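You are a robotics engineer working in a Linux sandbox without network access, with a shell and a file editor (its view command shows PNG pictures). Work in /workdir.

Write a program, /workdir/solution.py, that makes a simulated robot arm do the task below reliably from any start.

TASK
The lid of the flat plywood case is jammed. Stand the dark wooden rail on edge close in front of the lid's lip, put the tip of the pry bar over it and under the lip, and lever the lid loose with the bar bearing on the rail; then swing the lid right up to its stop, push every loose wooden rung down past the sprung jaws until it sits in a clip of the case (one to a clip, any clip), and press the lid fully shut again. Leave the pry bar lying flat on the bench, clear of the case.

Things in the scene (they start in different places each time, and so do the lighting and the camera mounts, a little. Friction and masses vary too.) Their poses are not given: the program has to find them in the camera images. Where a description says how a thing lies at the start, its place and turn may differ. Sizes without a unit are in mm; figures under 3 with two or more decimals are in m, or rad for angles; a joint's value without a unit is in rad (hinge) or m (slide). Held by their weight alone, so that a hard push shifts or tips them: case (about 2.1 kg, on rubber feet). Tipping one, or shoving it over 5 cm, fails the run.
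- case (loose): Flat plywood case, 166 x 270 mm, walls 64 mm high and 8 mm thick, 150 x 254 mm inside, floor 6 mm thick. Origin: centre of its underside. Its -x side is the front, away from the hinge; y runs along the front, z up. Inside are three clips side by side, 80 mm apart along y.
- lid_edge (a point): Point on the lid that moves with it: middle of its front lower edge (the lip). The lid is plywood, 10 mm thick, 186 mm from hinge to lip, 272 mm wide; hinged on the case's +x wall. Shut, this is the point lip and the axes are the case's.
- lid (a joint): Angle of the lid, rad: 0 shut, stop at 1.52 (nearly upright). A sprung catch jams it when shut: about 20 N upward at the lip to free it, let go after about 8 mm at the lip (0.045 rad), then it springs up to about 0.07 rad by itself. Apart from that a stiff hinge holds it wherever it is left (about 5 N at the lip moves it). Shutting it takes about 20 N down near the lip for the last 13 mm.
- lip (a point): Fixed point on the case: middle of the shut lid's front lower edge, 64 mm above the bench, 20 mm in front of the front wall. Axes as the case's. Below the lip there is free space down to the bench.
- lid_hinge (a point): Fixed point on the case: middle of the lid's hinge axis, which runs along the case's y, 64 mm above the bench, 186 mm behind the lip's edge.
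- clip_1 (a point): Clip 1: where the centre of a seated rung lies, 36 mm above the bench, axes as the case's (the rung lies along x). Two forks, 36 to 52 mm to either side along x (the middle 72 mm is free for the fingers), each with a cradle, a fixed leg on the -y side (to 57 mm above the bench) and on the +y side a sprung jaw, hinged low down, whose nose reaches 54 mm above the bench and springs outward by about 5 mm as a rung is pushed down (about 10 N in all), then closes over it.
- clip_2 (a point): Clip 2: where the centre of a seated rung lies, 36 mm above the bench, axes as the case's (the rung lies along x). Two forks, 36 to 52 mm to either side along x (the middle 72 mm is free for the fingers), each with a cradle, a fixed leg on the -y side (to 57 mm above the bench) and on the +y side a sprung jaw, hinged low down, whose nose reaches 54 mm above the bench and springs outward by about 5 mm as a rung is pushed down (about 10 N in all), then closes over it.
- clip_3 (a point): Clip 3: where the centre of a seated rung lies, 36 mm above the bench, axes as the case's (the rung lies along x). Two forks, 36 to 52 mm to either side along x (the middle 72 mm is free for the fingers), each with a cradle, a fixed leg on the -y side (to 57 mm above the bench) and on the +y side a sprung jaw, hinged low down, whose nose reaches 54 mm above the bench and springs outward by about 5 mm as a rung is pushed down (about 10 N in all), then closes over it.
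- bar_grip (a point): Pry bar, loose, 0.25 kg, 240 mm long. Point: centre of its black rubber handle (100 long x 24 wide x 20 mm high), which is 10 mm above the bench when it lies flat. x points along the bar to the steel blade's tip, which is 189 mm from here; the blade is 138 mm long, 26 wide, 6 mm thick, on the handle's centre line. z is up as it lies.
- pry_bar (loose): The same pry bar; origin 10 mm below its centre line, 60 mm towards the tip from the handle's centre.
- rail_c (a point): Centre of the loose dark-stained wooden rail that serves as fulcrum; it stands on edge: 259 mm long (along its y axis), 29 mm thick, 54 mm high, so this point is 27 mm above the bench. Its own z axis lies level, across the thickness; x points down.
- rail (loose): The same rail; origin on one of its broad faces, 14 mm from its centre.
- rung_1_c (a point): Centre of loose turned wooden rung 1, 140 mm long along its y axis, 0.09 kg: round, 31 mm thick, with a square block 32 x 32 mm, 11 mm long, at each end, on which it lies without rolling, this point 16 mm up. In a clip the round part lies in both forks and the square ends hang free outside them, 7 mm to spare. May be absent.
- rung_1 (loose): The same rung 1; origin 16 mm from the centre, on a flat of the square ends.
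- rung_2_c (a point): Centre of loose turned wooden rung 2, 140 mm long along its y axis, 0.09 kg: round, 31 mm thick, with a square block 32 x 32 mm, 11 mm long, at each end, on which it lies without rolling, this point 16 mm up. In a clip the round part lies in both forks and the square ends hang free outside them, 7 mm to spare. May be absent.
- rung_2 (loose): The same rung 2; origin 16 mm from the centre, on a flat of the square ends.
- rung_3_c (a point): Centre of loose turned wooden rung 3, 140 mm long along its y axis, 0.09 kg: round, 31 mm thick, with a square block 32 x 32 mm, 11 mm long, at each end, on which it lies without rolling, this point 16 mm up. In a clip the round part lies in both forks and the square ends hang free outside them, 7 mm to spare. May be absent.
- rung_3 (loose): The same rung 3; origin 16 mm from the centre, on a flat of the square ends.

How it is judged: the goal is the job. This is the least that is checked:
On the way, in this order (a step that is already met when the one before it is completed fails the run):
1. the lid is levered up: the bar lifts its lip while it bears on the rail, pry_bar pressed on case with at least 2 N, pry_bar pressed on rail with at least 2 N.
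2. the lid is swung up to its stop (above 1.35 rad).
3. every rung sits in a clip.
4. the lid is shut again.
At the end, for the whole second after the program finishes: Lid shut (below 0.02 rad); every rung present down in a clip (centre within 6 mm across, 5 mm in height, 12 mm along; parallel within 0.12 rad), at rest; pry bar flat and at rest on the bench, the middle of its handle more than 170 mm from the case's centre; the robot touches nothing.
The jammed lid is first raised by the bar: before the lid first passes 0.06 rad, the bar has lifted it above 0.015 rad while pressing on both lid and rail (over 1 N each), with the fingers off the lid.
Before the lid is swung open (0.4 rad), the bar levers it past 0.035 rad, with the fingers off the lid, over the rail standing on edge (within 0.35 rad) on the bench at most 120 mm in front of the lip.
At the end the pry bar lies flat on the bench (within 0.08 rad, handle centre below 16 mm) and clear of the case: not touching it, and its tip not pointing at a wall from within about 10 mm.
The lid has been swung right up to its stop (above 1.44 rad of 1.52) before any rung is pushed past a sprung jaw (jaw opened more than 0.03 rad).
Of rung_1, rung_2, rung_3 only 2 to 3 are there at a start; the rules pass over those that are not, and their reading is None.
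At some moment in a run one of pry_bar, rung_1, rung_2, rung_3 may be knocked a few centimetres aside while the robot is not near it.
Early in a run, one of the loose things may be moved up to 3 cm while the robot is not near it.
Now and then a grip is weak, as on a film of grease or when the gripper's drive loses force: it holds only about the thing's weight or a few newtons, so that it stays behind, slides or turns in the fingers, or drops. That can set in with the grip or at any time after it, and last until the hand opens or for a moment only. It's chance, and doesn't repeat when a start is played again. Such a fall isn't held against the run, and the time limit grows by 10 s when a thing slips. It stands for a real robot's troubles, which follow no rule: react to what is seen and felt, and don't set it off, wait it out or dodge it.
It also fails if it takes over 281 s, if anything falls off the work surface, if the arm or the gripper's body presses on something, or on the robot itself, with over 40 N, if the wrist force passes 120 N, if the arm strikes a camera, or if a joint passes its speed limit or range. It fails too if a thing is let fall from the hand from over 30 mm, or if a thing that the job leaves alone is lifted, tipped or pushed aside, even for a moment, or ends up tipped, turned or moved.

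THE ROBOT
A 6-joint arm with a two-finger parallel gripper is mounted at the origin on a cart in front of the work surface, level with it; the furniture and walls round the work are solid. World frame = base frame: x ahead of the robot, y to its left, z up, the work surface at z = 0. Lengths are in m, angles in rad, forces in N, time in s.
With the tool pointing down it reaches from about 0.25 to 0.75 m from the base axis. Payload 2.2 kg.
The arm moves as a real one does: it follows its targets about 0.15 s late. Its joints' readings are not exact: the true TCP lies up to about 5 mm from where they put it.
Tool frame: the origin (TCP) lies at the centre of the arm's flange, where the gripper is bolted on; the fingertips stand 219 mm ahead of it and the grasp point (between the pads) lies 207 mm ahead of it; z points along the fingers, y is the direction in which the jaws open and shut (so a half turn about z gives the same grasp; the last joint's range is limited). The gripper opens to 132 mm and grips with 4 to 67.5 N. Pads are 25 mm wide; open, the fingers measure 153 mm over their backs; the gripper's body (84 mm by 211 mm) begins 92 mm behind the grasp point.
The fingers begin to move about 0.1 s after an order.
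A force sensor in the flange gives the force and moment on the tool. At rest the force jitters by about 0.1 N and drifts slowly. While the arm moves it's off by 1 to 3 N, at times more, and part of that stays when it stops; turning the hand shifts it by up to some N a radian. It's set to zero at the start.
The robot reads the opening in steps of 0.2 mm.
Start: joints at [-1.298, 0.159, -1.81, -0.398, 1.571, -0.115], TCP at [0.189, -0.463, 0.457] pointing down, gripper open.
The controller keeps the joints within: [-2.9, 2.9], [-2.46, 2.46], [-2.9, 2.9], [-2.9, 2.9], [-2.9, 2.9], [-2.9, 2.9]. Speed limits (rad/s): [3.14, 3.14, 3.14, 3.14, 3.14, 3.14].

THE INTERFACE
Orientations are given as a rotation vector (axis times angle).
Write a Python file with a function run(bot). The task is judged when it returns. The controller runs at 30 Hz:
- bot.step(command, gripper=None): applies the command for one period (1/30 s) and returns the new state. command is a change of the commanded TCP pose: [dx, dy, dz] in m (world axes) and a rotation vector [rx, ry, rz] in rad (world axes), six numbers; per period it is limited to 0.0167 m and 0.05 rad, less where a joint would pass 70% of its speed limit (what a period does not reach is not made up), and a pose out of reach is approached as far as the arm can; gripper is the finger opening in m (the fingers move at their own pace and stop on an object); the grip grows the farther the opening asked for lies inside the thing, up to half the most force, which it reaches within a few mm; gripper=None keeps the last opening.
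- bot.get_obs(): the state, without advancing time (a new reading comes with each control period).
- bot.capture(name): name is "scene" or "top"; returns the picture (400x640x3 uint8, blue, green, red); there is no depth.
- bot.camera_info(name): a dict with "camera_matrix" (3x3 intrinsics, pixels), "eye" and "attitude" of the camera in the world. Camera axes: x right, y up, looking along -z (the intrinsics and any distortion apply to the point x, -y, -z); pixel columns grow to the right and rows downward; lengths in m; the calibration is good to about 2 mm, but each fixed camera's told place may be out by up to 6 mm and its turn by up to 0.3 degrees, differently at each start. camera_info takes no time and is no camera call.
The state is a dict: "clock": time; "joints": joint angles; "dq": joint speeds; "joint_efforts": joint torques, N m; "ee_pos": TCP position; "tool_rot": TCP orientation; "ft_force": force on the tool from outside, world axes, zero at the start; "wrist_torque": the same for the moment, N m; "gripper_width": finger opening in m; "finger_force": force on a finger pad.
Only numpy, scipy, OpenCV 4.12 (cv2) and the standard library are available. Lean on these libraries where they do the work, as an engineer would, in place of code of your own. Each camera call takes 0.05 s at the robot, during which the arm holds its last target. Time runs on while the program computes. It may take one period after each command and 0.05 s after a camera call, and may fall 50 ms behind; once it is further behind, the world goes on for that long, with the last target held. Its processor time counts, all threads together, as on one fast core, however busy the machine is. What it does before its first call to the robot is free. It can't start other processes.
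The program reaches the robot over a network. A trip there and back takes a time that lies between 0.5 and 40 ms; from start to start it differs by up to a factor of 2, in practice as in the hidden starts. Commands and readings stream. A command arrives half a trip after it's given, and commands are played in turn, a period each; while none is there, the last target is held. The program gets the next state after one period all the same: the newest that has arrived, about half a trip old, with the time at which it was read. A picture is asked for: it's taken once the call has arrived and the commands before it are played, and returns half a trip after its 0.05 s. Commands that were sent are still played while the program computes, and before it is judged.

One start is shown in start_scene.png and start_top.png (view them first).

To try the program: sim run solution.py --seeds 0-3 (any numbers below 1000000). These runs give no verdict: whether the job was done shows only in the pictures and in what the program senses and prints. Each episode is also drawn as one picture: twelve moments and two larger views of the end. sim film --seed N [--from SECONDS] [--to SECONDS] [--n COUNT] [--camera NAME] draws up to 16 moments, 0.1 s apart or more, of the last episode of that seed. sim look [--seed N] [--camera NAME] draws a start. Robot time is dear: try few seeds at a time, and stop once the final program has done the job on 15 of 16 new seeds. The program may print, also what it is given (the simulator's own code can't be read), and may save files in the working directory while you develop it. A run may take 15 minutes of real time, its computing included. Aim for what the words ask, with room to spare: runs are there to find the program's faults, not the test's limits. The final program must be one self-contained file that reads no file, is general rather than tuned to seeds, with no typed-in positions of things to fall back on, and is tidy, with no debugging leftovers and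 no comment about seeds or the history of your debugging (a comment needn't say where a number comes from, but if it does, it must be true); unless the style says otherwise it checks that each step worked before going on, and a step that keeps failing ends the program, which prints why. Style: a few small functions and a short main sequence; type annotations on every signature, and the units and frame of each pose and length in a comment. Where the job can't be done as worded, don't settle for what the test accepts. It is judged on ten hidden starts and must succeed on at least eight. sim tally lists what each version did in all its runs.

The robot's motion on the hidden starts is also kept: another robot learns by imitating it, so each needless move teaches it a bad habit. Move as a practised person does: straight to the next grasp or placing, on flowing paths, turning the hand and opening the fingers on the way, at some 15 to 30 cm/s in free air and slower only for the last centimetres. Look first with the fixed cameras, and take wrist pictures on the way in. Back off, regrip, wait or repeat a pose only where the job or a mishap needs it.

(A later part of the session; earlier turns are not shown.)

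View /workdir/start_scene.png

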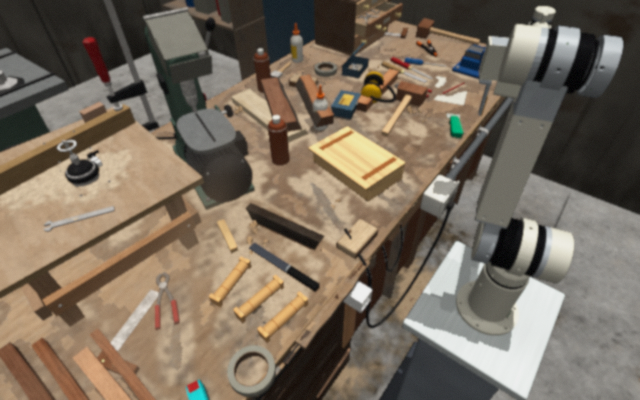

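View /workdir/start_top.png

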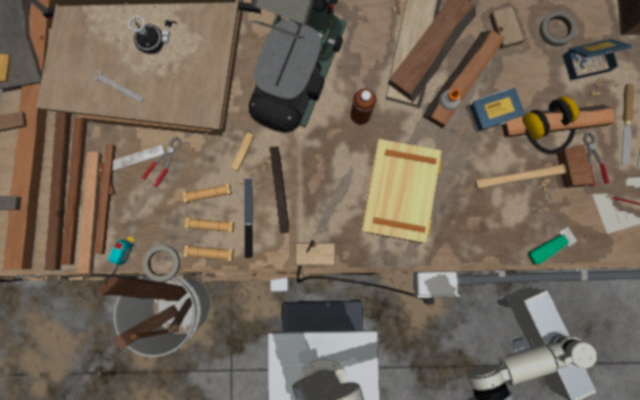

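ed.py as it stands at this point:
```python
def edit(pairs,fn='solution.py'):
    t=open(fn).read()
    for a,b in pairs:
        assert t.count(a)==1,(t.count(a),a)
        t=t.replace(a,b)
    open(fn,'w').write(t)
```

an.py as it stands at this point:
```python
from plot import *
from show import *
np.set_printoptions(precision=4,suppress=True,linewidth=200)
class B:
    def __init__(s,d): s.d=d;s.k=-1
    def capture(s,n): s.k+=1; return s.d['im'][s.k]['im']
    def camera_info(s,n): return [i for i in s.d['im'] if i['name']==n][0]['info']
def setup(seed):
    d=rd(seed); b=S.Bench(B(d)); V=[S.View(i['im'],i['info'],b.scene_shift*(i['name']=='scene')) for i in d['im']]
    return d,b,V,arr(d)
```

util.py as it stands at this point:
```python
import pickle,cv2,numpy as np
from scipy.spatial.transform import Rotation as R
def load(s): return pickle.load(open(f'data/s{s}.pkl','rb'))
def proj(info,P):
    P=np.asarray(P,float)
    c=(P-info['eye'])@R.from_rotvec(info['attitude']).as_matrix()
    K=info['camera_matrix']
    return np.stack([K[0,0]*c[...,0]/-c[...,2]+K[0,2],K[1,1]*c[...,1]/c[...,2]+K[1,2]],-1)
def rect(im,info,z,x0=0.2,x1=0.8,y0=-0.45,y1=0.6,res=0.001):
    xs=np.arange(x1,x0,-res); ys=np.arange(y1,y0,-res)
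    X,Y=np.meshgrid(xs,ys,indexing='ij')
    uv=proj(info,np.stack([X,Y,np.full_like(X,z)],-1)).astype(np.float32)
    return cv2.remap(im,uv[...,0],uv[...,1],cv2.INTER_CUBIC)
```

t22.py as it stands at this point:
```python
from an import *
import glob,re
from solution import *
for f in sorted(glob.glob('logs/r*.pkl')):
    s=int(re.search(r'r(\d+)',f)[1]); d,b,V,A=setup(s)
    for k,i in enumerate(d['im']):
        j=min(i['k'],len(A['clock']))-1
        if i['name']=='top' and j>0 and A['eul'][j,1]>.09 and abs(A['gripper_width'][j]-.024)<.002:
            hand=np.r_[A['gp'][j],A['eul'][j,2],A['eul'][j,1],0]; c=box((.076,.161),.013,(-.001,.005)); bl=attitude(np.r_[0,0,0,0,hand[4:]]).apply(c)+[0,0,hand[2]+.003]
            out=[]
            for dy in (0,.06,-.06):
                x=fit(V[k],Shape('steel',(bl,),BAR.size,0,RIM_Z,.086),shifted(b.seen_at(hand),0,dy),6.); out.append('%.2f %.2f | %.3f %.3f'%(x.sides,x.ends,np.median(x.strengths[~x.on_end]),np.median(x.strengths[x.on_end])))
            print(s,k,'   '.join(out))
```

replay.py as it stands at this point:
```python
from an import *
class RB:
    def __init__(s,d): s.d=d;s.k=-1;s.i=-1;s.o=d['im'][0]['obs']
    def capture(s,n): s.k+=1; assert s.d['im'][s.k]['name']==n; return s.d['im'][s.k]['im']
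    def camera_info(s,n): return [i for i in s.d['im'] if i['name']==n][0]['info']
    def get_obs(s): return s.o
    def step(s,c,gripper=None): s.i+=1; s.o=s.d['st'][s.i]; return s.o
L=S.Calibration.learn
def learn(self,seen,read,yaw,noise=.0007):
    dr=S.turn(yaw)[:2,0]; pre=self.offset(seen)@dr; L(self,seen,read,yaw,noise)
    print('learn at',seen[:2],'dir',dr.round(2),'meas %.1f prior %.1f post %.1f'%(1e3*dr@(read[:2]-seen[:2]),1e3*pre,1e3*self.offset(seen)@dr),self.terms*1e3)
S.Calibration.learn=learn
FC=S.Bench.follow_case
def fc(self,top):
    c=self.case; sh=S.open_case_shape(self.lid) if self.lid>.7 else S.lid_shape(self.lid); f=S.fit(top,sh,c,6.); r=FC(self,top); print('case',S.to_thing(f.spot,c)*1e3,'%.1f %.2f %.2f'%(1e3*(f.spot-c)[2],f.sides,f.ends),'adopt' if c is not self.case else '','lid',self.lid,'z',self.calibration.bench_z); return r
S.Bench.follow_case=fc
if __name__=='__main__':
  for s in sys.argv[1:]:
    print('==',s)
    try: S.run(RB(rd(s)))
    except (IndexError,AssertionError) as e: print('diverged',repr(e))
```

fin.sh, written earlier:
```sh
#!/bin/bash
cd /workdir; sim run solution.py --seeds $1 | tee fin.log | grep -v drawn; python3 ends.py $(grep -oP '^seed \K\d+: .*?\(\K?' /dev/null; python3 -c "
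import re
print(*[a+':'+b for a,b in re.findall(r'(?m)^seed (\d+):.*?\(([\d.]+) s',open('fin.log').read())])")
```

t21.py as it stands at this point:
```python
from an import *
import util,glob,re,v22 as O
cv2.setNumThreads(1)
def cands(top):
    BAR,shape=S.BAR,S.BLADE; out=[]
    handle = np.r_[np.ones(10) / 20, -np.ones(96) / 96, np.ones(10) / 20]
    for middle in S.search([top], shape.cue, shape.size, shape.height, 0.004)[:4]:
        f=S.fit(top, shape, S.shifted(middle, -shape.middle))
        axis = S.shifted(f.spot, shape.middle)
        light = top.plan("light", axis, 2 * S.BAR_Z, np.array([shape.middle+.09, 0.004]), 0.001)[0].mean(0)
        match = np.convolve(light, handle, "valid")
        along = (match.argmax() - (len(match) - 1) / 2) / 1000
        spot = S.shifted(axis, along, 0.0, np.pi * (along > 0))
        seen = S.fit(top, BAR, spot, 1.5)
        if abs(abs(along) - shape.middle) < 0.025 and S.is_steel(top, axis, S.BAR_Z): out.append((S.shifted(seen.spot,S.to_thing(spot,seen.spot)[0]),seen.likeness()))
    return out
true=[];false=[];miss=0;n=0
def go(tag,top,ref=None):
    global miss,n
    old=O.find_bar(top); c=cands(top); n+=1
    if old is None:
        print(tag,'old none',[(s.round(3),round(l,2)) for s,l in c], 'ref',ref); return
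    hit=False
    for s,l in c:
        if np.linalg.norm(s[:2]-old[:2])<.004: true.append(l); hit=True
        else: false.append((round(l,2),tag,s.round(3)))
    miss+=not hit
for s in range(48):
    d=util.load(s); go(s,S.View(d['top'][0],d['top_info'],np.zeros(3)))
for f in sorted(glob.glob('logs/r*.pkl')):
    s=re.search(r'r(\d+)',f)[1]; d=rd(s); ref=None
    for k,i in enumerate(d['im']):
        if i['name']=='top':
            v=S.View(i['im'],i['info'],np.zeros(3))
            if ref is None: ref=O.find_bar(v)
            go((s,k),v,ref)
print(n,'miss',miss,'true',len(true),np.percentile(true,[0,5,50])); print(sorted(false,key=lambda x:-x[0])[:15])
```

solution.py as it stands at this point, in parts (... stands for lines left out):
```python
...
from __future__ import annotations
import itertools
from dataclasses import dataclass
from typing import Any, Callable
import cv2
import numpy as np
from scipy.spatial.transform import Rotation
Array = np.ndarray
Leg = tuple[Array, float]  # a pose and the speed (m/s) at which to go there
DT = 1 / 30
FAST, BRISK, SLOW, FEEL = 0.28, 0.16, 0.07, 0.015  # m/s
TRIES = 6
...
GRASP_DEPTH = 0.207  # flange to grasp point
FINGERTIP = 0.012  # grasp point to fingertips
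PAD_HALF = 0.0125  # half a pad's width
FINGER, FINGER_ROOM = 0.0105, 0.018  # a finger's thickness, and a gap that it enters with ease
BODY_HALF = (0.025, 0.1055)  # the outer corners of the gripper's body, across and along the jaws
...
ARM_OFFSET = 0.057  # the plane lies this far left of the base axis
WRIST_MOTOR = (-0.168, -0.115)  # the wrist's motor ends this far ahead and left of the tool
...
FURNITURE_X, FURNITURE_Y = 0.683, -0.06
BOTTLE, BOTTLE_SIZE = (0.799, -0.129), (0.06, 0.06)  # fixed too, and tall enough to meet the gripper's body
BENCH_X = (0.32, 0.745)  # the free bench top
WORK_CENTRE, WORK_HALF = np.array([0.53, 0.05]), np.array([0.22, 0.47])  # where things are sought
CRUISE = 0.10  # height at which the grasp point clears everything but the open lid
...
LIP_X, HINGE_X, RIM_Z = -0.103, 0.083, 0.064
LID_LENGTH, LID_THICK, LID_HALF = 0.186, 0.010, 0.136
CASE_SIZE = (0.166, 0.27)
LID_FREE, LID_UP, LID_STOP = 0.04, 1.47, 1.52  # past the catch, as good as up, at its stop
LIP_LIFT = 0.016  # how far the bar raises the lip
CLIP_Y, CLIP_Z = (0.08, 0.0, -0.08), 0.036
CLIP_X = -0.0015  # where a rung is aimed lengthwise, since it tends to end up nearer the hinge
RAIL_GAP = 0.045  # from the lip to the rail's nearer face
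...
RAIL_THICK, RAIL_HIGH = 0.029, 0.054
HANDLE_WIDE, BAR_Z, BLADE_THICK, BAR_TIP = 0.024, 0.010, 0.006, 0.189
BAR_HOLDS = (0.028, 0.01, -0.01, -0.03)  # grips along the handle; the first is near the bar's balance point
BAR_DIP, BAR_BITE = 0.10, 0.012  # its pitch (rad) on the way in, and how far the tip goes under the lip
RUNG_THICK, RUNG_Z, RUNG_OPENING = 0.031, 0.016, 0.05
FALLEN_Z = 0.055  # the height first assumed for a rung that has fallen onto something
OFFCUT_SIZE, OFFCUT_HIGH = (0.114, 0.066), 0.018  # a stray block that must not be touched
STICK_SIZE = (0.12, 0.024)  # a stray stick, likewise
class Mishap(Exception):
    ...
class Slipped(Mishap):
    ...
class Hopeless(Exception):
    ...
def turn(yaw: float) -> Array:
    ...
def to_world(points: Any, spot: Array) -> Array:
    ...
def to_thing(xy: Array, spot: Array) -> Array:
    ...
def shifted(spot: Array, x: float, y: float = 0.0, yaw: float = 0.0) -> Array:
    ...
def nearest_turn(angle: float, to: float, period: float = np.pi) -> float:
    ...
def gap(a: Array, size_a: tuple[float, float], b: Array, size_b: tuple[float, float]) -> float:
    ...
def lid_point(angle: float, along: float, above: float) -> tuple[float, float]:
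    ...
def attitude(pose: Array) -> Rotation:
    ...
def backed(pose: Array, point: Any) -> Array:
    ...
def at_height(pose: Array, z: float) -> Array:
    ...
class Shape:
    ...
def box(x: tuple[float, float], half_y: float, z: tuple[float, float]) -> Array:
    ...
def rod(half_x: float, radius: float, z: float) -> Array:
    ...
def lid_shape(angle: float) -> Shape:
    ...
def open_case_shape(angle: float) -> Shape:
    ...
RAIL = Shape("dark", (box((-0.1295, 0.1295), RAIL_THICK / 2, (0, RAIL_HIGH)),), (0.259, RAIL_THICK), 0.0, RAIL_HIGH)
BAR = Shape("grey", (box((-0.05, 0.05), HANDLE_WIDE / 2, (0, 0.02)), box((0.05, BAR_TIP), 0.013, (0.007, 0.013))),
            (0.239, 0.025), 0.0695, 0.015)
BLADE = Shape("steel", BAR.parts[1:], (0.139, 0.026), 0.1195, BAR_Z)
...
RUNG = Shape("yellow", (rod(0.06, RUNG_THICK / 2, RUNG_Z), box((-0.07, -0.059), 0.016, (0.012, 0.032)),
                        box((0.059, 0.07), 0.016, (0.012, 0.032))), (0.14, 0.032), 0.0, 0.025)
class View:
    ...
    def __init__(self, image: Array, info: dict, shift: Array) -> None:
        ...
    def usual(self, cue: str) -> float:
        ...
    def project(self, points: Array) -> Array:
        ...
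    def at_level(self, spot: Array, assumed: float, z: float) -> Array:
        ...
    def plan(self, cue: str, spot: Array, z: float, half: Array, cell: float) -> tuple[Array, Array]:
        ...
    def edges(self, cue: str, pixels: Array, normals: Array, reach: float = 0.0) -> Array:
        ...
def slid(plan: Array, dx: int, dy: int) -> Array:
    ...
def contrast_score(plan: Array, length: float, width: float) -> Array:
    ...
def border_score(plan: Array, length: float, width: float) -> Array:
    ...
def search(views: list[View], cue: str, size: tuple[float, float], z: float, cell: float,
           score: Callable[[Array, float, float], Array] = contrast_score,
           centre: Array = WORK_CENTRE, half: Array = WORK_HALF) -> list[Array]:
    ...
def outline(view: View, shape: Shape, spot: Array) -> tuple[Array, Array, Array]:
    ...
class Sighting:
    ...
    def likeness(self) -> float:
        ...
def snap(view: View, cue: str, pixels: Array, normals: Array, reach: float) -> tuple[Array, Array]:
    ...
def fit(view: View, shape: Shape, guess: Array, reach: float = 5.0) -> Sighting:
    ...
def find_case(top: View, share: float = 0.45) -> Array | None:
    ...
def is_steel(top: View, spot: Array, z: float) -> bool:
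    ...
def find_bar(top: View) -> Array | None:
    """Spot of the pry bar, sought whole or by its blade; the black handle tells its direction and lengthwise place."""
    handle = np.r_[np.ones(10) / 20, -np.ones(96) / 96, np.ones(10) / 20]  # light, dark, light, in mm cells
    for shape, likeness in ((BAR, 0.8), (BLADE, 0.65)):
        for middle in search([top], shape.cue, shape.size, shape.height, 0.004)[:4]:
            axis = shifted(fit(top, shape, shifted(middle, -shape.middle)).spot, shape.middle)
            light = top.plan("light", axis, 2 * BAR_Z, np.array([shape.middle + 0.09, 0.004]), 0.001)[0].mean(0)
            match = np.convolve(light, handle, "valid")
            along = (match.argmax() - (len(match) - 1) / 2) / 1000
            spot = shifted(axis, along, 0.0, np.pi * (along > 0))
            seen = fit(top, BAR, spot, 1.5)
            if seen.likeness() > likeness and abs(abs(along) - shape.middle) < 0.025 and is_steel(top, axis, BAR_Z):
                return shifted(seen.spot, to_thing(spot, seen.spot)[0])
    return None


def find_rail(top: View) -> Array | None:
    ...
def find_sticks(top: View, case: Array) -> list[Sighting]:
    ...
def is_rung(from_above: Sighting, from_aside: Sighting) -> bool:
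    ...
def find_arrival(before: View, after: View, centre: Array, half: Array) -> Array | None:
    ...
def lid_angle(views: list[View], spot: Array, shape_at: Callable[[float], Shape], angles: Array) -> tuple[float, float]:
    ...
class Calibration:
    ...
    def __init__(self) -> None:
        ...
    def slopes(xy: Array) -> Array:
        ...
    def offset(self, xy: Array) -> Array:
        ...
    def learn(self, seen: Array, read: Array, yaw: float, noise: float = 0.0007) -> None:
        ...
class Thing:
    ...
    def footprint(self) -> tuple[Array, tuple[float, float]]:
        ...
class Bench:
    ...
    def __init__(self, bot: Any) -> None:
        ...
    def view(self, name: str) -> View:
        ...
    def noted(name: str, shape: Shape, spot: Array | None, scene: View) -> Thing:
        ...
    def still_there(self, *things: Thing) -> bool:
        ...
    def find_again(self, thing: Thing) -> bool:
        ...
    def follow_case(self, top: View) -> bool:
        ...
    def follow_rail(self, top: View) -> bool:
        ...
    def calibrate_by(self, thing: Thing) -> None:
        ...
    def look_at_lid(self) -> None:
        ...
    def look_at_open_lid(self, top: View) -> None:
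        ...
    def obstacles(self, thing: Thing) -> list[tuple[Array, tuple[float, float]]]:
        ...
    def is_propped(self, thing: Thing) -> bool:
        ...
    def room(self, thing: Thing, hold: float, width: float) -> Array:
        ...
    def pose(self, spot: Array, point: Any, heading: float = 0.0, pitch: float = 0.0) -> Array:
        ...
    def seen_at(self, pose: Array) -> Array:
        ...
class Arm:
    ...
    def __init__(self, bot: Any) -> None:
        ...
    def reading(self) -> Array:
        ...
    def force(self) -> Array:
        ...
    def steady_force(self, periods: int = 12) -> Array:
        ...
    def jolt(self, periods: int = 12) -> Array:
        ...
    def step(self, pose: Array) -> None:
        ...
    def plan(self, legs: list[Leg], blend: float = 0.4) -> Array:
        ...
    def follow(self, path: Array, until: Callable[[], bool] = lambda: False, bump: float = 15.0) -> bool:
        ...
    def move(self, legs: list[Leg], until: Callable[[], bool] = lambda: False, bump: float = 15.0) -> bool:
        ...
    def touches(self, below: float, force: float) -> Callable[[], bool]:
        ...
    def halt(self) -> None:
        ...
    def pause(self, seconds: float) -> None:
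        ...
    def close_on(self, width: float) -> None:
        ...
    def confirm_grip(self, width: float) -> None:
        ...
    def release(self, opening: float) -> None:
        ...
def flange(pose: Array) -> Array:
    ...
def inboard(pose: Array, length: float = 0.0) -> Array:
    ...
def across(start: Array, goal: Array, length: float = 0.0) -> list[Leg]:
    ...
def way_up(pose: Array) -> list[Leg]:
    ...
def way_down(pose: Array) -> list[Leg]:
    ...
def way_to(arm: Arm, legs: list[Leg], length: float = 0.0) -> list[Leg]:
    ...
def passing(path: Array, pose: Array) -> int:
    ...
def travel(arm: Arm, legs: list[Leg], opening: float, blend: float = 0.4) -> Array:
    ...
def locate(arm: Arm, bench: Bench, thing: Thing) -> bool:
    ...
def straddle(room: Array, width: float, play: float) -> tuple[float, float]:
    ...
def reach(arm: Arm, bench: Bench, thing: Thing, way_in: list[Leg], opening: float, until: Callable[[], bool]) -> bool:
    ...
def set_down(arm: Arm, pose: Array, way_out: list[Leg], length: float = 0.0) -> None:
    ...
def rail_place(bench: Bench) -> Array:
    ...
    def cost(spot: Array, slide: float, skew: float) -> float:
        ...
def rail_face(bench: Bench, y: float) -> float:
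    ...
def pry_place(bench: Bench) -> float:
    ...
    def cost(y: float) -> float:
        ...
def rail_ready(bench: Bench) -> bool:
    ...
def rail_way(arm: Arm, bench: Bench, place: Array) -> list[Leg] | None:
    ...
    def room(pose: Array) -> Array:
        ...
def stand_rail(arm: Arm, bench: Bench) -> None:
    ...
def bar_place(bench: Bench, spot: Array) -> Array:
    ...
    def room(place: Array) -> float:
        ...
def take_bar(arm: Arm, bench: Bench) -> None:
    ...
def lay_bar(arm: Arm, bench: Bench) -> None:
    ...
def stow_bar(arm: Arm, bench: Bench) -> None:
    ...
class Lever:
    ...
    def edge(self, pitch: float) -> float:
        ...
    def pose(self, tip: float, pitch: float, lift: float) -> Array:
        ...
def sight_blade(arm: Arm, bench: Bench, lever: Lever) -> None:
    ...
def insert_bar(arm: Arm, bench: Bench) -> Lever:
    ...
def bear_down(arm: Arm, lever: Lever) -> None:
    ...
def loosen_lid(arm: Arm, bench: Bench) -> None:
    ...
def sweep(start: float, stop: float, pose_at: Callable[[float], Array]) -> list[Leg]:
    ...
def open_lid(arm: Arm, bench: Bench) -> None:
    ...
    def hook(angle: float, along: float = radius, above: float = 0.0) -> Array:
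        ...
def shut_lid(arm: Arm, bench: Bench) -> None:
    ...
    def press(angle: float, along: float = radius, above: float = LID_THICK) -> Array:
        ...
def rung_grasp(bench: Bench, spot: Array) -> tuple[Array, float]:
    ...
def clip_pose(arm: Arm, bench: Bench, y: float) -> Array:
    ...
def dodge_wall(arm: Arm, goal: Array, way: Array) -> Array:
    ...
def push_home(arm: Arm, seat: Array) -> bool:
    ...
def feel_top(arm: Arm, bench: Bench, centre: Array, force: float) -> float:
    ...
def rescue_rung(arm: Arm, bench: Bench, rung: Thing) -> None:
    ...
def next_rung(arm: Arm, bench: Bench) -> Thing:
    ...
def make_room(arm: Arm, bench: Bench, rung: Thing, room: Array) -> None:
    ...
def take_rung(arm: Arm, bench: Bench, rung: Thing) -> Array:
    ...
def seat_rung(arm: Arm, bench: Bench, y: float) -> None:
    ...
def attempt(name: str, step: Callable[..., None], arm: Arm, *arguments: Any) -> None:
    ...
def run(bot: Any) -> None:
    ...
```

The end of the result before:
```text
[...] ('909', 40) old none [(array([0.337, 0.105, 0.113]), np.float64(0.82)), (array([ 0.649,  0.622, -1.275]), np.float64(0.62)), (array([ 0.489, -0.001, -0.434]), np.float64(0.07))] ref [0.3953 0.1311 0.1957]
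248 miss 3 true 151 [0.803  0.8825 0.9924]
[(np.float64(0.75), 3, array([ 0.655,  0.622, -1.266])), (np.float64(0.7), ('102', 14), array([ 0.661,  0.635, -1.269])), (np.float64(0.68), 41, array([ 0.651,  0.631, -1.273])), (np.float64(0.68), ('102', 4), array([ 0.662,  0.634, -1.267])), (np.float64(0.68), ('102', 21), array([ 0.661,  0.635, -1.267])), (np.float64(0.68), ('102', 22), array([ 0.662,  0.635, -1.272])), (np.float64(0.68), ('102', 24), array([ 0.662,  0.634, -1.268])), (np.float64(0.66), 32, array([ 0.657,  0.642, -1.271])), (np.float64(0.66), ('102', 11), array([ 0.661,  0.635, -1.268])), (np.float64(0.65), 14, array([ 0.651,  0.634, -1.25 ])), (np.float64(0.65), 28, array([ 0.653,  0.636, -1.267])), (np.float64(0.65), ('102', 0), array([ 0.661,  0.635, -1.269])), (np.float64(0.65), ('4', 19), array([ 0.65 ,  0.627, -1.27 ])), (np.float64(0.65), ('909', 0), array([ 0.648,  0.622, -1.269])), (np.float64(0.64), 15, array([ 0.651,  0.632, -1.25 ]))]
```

```bash
cd /workdir && sed -i 's/seen.likeness()))$/(round(seen.sides,2),round(seen.ends,2),round(f.sides,2),round(f.ends,2))))/' t21.py && python3 - <<'E'
s=open('/workdir/t21.py').read()
a=s.index('true=[]')
s=s[:a]+'''
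R=[]
def go(tag,top,ref):
    for sp,l in cands(top): R.append((tag,sp,l,min(np.linalg.norm(sp[:2]-r[:2]) for r in ref)<.012))
for s in range(48):
    d=util.load(s); v=S.View(d['top'][0],d['top_info'],np.zeros(3)); go(s,v,[O.find_bar(v)])
for f in sorted(glob.glob('logs/r*.pkl')):
    s=re.search(r'r(\\d+)',f)[1]; d=rd(s); ref=[np.array([.337,.105])] if s=='909' else []
    for k,i in enumerate(d['im']):
        if i['name']=='top':
            v=S.View(i['im'],i['info'],np.zeros(3)); o=O.find_bar(v)
            if o is not None: ref.append(o)
            go((s,k),v,ref)
for r in sorted([r for r in R if not r[3]],key=lambda r:-r[2][0])[:12]: print('F',r[0],r[1].round(3),*r[2])
for r in sorted([r for r in R if r[3]],key=lambda r:r[2][0])[:22]: print('T',r[0],r[1].round(3),*r[2])
for r in R:
    if r[3] and r[0] not in range(48) and r[0][0]=='909': print('909',r[0],*r[2])
'''
open('/workdir/t21.py','w').write(s)
E
python3 t21.py
```

```text
F 6 [ 0.655  0.626 -1.269] 0.66 0.5 0.06 0.0
F 32 [ 0.657  0.642 -1.271] 0.66 0.67 0.04 0.0
F ('21', 8) [0.601 0.051 4.497] 0.66 0.57 0.65 0.5
F ('403', 4) [ 0.656  0.621 -1.276] 0.66 0.5 0.15 0.17
F ('103', 32) [ 0.657  0.639 -1.278] 0.65 0.5 0.08 0.0
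F ('909', 0) [ 0.648  0.622 -1.269] 0.65 0.67 0.17 0.0
F ('909', 4) [ 0.649  0.622 -1.269] 0.65 0.83 0.4 0.0
F 28 [ 0.653  0.636 -1.267] 0.64 0.67 0.06 0.0
F ('102', 14) [ 0.661  0.635 -1.269] 0.64 0.83 0.4 0.33
F ('102', 18) [ 0.661  0.635 -1.266] 0.64 0.67 0.35 0.17
F ('103', 64) [ 0.657  0.639 -1.28 ] 0.64 0.5 0.1 0.0
F ('403', 0) [ 0.657  0.621 -1.277] 0.64 0.5 0.1 0.17
T ('103', 15) [0.455 0.096 1.258] 0.11 0.14 0.1 0.38
T ('103', 13) [0.466 0.091 1.323] 0.28 0.14 0.08 0.25
T ('103', 17) [0.465 0.092 1.294] 0.3 0.29 0.12 0.25
T ('909', 9) [0.398 0.132 0.2  ] 0.66 0.29 0.88 0.38
T ('0', 2) [ 0.484  0.215 -0.287] 0.67 0.71 0.42 0.75
T ('403', 4) [ 0.462  0.14  -0.119] 0.68 1.0 0.42 0.5
T ('4', 3) [0.46  0.148 0.052] 0.7 0.86 0.46 0.38
T ('811', 4) [ 0.435  0.159 -0.091] 0.7 1.0 0.27 0.5
T ('100', 4) [ 0.474  0.107 -0.061] 0.72 1.0 0.48 0.12
T ('103', 4) [0.433 0.174 0.161] 0.72 0.57 0.42 0.62
T ('909', 4) [0.395 0.131 0.2  ] 0.72 0.86 0.48 0.62
T ('102', 4) [0.511 0.173 0.049] 0.73 1.0 0.52 0.5
T ('21', 4) [ 0.487  0.185 -0.091] 0.76 0.57 0.54 0.5
T ('22', 19) [0.36  0.214 0.048] 0.83 1.0 0.88 0.5
T ('103', 10) [ 0.466  0.097 -1.366] 0.88 1.0 0.88 0.62
T ('102', 18) [0.504 0.173 0.055] 0.89 0.57 0.94 0.5
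T ('102', 21) [0.502 0.173 0.054] 0.9 1.0 0.92 0.5
T 24 [ 0.501  0.176 -0.001] 0.92 1.0 0.88 0.5
T ('909', 26) [0.337 0.105 0.112] 0.92 0.57 1.0 0.5
T ('909', 34) [0.337 0.104 0.113] 0.92 0.57 1.0 0.5
T ('909', 17) [0.338 0.105 0.113] 0.93 0.57 0.96 0.5
T ('909', 32) [0.337 0.105 0.113] 0.93 0.57 1.0 0.5
909 ('909', 0) 1.0 0.86 1.0 0.62
909 ('909', 4) 0.72 0.86 0.48 0.62
909 ('909', 9) 0.66 0.29 0.88 0.38
909 ('909', 11) 1.0 0.86 1.0 0.75
909 ('909', 14) 0.98 0.71 1.0 0.75
909 ('909', 17) 0.93 0.57 0.96 0.5
909 ('909', 18) 0.94 0.57 1.0 0.62
909 ('909', 24) 0.94 0.57 1.0 0.5
909 ('909', 26) 0.92 0.57 1.0 0.5
909 ('909', 32) 0.93 0.57 1.0 0.5
909 ('909', 34) 0.92 0.57 1.0 0.5
909 ('909', 40) 0.94 0.57 1.0 0.5
```

```bash
cd /workdir && cat > e41.py <<'E'
from ed import edit
edit([
('''    for shape, likeness in ((BAR, 0.8), (BLADE, 0.65)):
''','''    for shape in (BAR, BLADE):
'''),
('''            if seen.likeness() > likeness and abs(abs(along) - shape.middle) < 0.025 and is_steel(top, axis, BAR_Z):
''','''            if (max(seen.likeness(), seen.sides) > 0.8 and abs(abs(along) - shape.middle) < 0.025
                    and is_steel(top, axis, BAR_Z)):
''')])
E
python3 e41.py && cat > t22.py <<'E'
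from an import *
import util,glob,re,v22 as O
cv2.setNumThreads(1)
n=0
def go(tag,v,last):
    global n; n+=1
    o,w=O.find_bar(v),S.find_bar(v)
    if (o is None)!=(w is None) or (o is not None and np.abs(o-w).max()>3e-4): print(tag,'old',o,'new',w,'last',last)
    return o if o is not None else last
for s in range(48):
    d=util.load(s); go(s,S.View(d['top'][0],d['top_info'],np.zeros(3)),None)
for f in sorted(glob.glob('logs/r*.pkl')):
    s=re.search(r'r(\d+)',f)[1]; d=rd(s); last=None
    for k,i in enumerate(d['im']):
        if i['name']=='top': last=go((s,k),S.View(i['im'],i['info'],np.zeros(3)),last)
print(n)
E
python3 t22.py; python3 replay.py 909 | tail -3; awk 'length>120' solution.py
```

```text
('102', 18) old None new [0.5036 0.1732 0.0545] last [0.5023 0.173  0.0548]
('23', 4) old None new [ 0.4309  0.1433 -0.1202] last [ 0.4308  0.1433 -0.1206]
('26', 4) old None new [0.3935 0.1841 0.0678] last [0.3938 0.184  0.0686]
('909', 17) old None new [0.3376 0.1045 0.1134] last [0.3946 0.1314 0.2025]
('909', 18) old None new [0.337  0.1045 0.113 ] last [0.3946 0.1314 0.2025]
('909', 24) old None new [0.337  0.1045 0.1134] last [0.3946 0.1314 0.2025]
('909', 26) old None new [0.3374 0.1046 0.1122] last [0.3946 0.1314 0.2025]
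('909', 32) old None new [0.3374 0.1045 0.1133] last [0.3946 0.1314 0.2025]
('909', 34) old None new [0.3369 0.1044 0.1133] last [0.3946 0.1314 0.2025]
('909', 40) old None new [0.3372 0.1045 0.1129] last [0.3946 0.1314 0.2025]
248
learn at [0.4176 0.1362] dir [-0.2   0.98] meas 2.3 prior 3.1 post 2.4 [ 4.9485  3.8114 -1.8119  1.4469]
case [0.9095 0.8813] -1.0 0.87 0.83  lid 1.52 z -0.0030597829352031654
case [1.1887 0.8484] -1.4 0.94 0.80  lid 1.52 z -0.0030597829352031654
```

```bash
cd /workdir && ./fin.sh 1000-1003; sim tally | tail -1
```

View /workdir/pics/a.png

```text
seed 1000: ran (59.12 s, 0.39 s of it while the program computed)
  peaks (forces smoothed over 0.04 s; joint_speed as a share of its limit): {'wrist_N': 51.01, 'joint_speed': 0.54}
seed 1001: ran (57.36 s, 0.41 s of it while the program computed)
  peaks (forces smoothed over 0.04 s; joint_speed as a share of its limit): {'wrist_N': 56.16, 'joint_speed': 0.36}
seed 1002: ran (50.01 s, 0.39 s of it while the program computed)
  peaks (forces smoothed over 0.04 s; joint_speed as a share of its limit): {'wrist_N': 47.99, 'joint_speed': 0.48}
seed 1003: ran (61.65 s, 0.52 s of it while the program computed)
  peaks (forces smoothed over 0.04 s; joint_speed as a share of its limit): {'wrist_N': 51.11, 'joint_speed': 0.32}
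4 run
version 23, solution.py as it stands: 4 runs, on seeds 1000-1003; peak wrist force 56 N, highest fall 0 mm, largest shift of a thing to be left alone 21 mm
```

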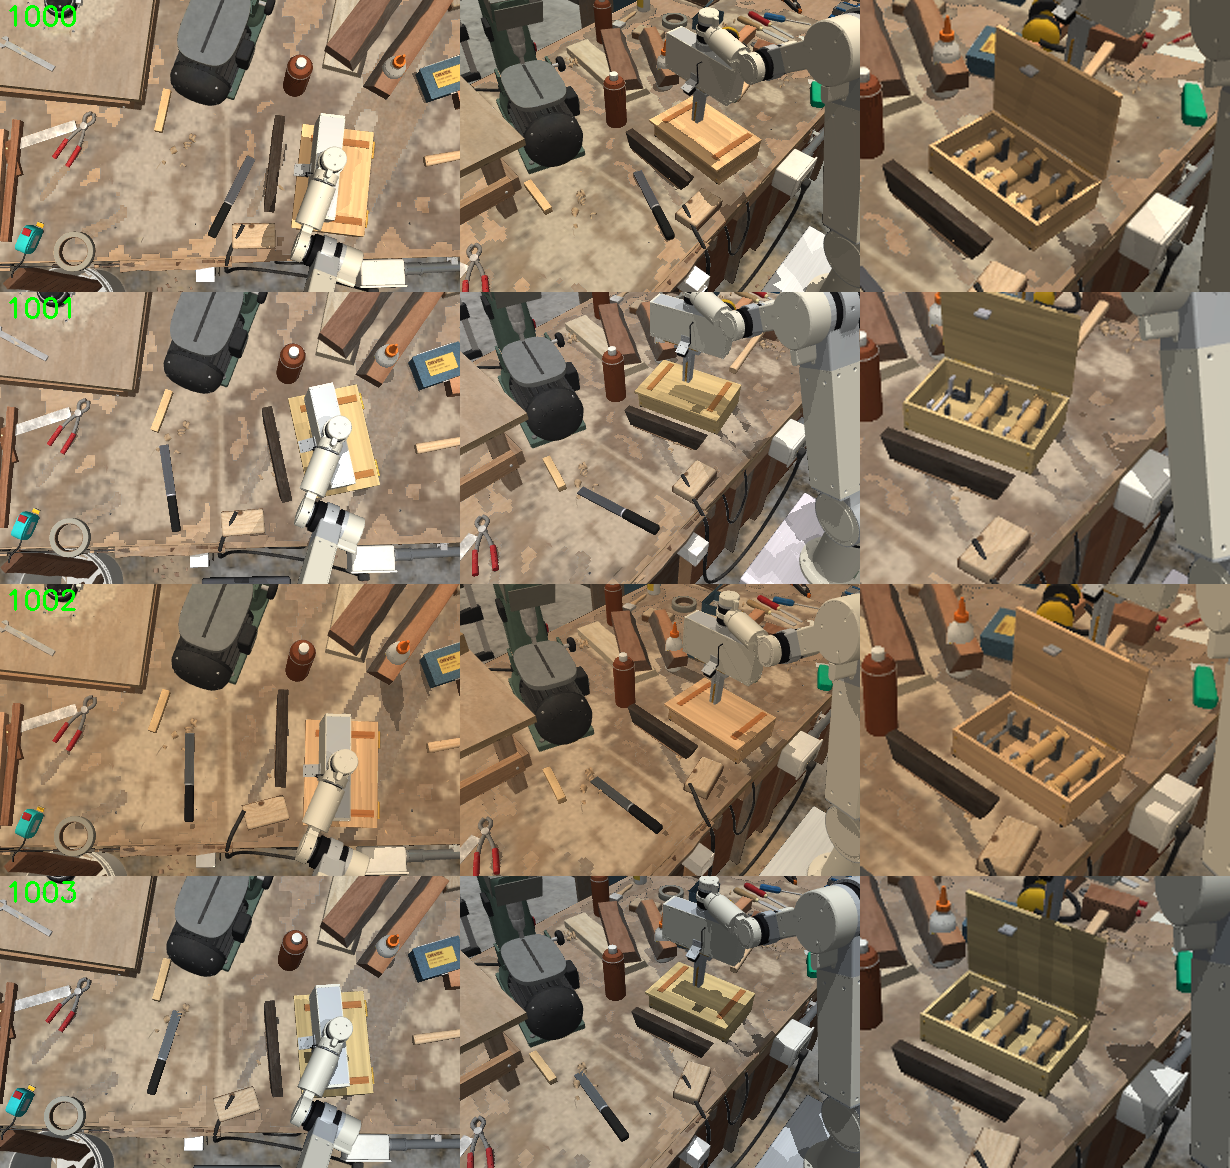

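```bash
cd /workdir && cat tops.py; cat fin.log; ls pics/*_100[0-3].png; python3 - <<'E'
import cv2,subprocess,re,numpy as np
o=[]
for s,T in ((1000,59),(1001,57.3),(1002,50),(1003,61.6)):
    r=subprocess.run(f'sim film --seed {s} --from 0 --to {T} --n 2 --camera top',shell=True,capture_output=True,text=True).stdout
    p=cv2.imread(re.search(r'picture: (\S+)',r)[1]); print(p.shape); h=p.shape[0]; w=h*4//3
    a,b=[cv2.resize(p[int(h*.25):int(h*.72),k*w+int(w*.15):k*w+int(w*.8)],(500,272),interpolation=cv2.INTER_CUBIC) for k in (0,1)]
    o.append(np.hstack([a,b,cv2.convertScaleAbs(cv2.absdiff(a,b),alpha=3)]))
cv2.imwrite('pics/b.png',np.vstack(o))
E
```

View /workdir/pics/b.png

```text
from an import *
s=int(sys.argv[1]); t0=float(sys.argv[2]); t1=float(sys.argv[3]) if len(sys.argv)>3 else 999
d=rd(s); print([(k,i['name'][0],round(i['obs']['clock'],1)) for k,i in enumerate(d['im'])])
o=[]
for k,i in enumerate(d['im']):
    if i['name']=='top' and t0<=i['obs']['clock']<=t1:
        im=cv2.resize(i['im'][110:320,130:510],None,fx=1.35,fy=1.35,interpolation=cv2.INTER_CUBIC); cv2.putText(im,'%d %.1f'%(k,i['obs']['clock']),(5,20),0,.7,(0,255,0),2); o.append(im)
o=o[:15]
while len(o)%3: o.append(o[0]*0)
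cv2.imwrite('pics/a.png',np.vstack([np.hstack(o[i:i+3]) for i in range(0,len(o),3)]))
seed 1000: ran (59.12 s, 0.39 s of it while the program computed)
  peaks (forces smoothed over 0.04 s; joint_speed as a share of its limit): {'wrist_N': 51.01, 'joint_speed': 0.54}
seed 1001: ran (57.36 s, 0.41 s of it while the program computed)
  peaks (forces smoothed over 0.04 s; joint_speed as a share of its limit): {'wrist_N': 56.16, 'joint_speed': 0.36}
seed 1002: ran (50.01 s, 0.39 s of it while the program computed)
  peaks (forces smoothed over 0.04 s; joint_speed as a share of its limit): {'wrist_N': 47.99, 'joint_speed': 0.48}
seed 1003: ran (61.65 s, 0.52 s of it while the program computed)
  peaks (forces smoothed over 0.04 s; joint_speed as a share of its limit): {'wrist_N': 51.11, 'joint_speed': 0.32}
seed 1000 drawn, picture: /workdir/pics/film_135_1000.png
seed 1001 drawn, picture: /workdir/pics/film_135_1001.png
seed 1002 drawn, picture: /workdir/pics/film_135_1002.png
seed 1003 drawn, picture: /workdir/pics/film_135_1003.png
4 run
pics/film_135_1000.png
pics/film_135_1001.png
pics/film_135_1002.png
pics/film_135_1003.png
pics/part_67_1000.png
pics/part_68_1001.png
pics/part_69_1002.png
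pics/part_70_1003.png
(450, 1200, 3)
(450, 1200, 3)
(450, 1200, 3)
(450, 1200, 3)
```

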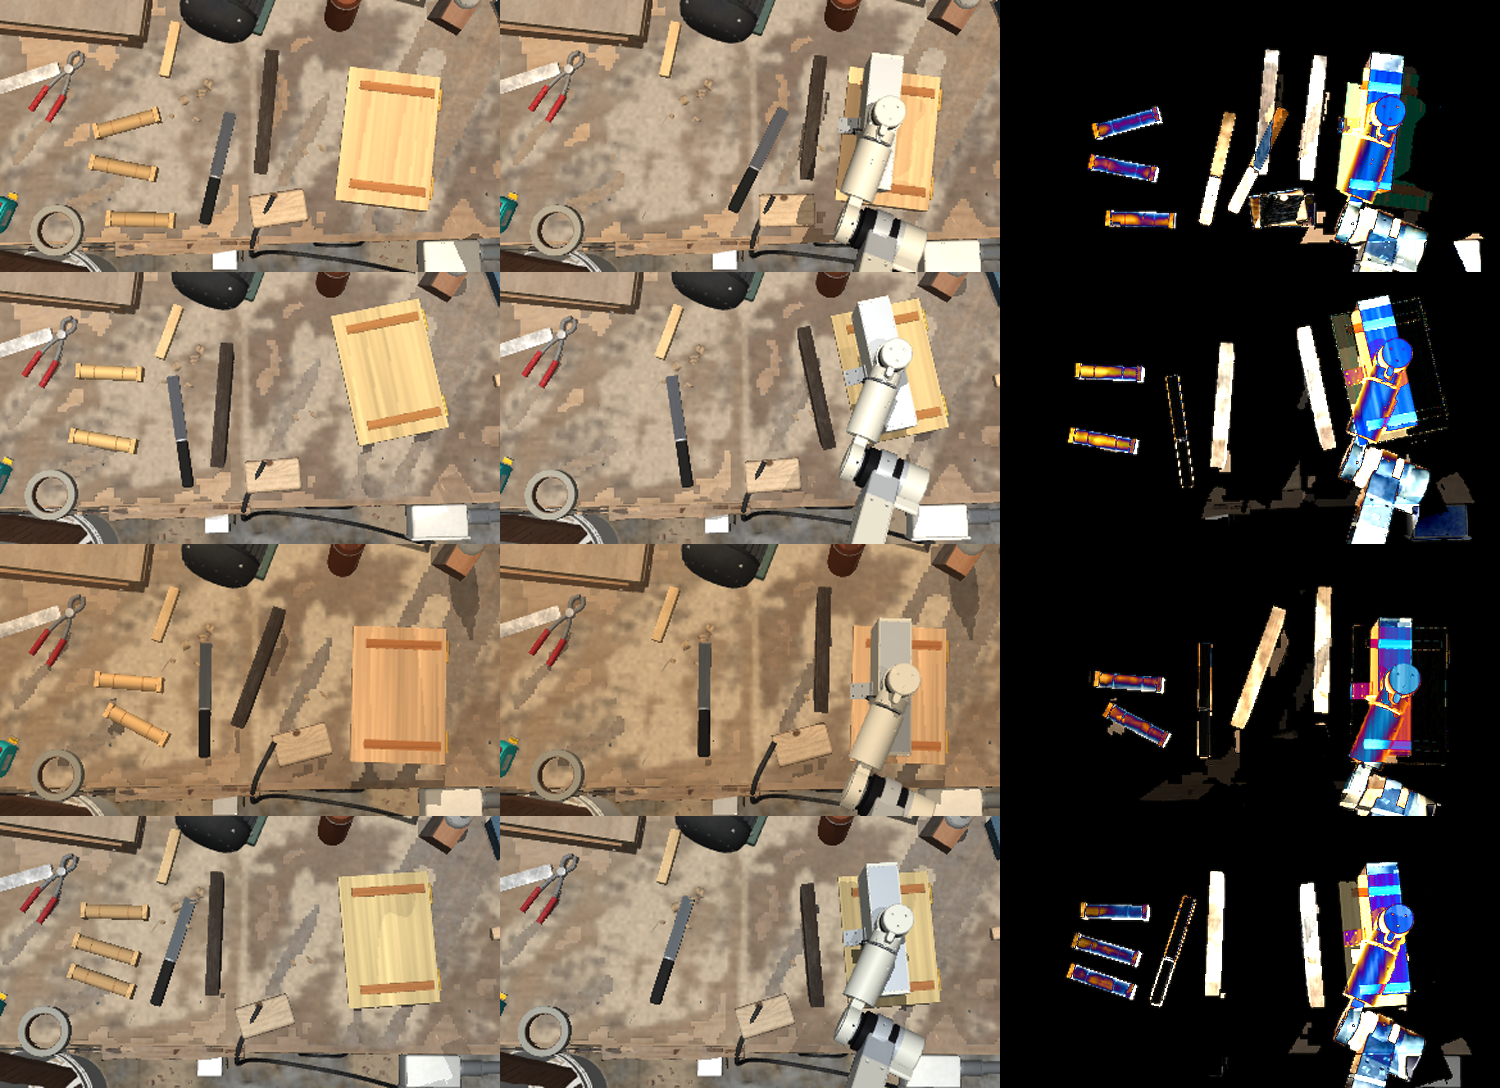

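```bash
cd /workdir && sim film --seed 1000 --from 0 --to 59 --n 16 --camera top
```

```text
picture: /workdir/pics/part_75_1000.png
```

View /workdir/pics/part_75_1000.png

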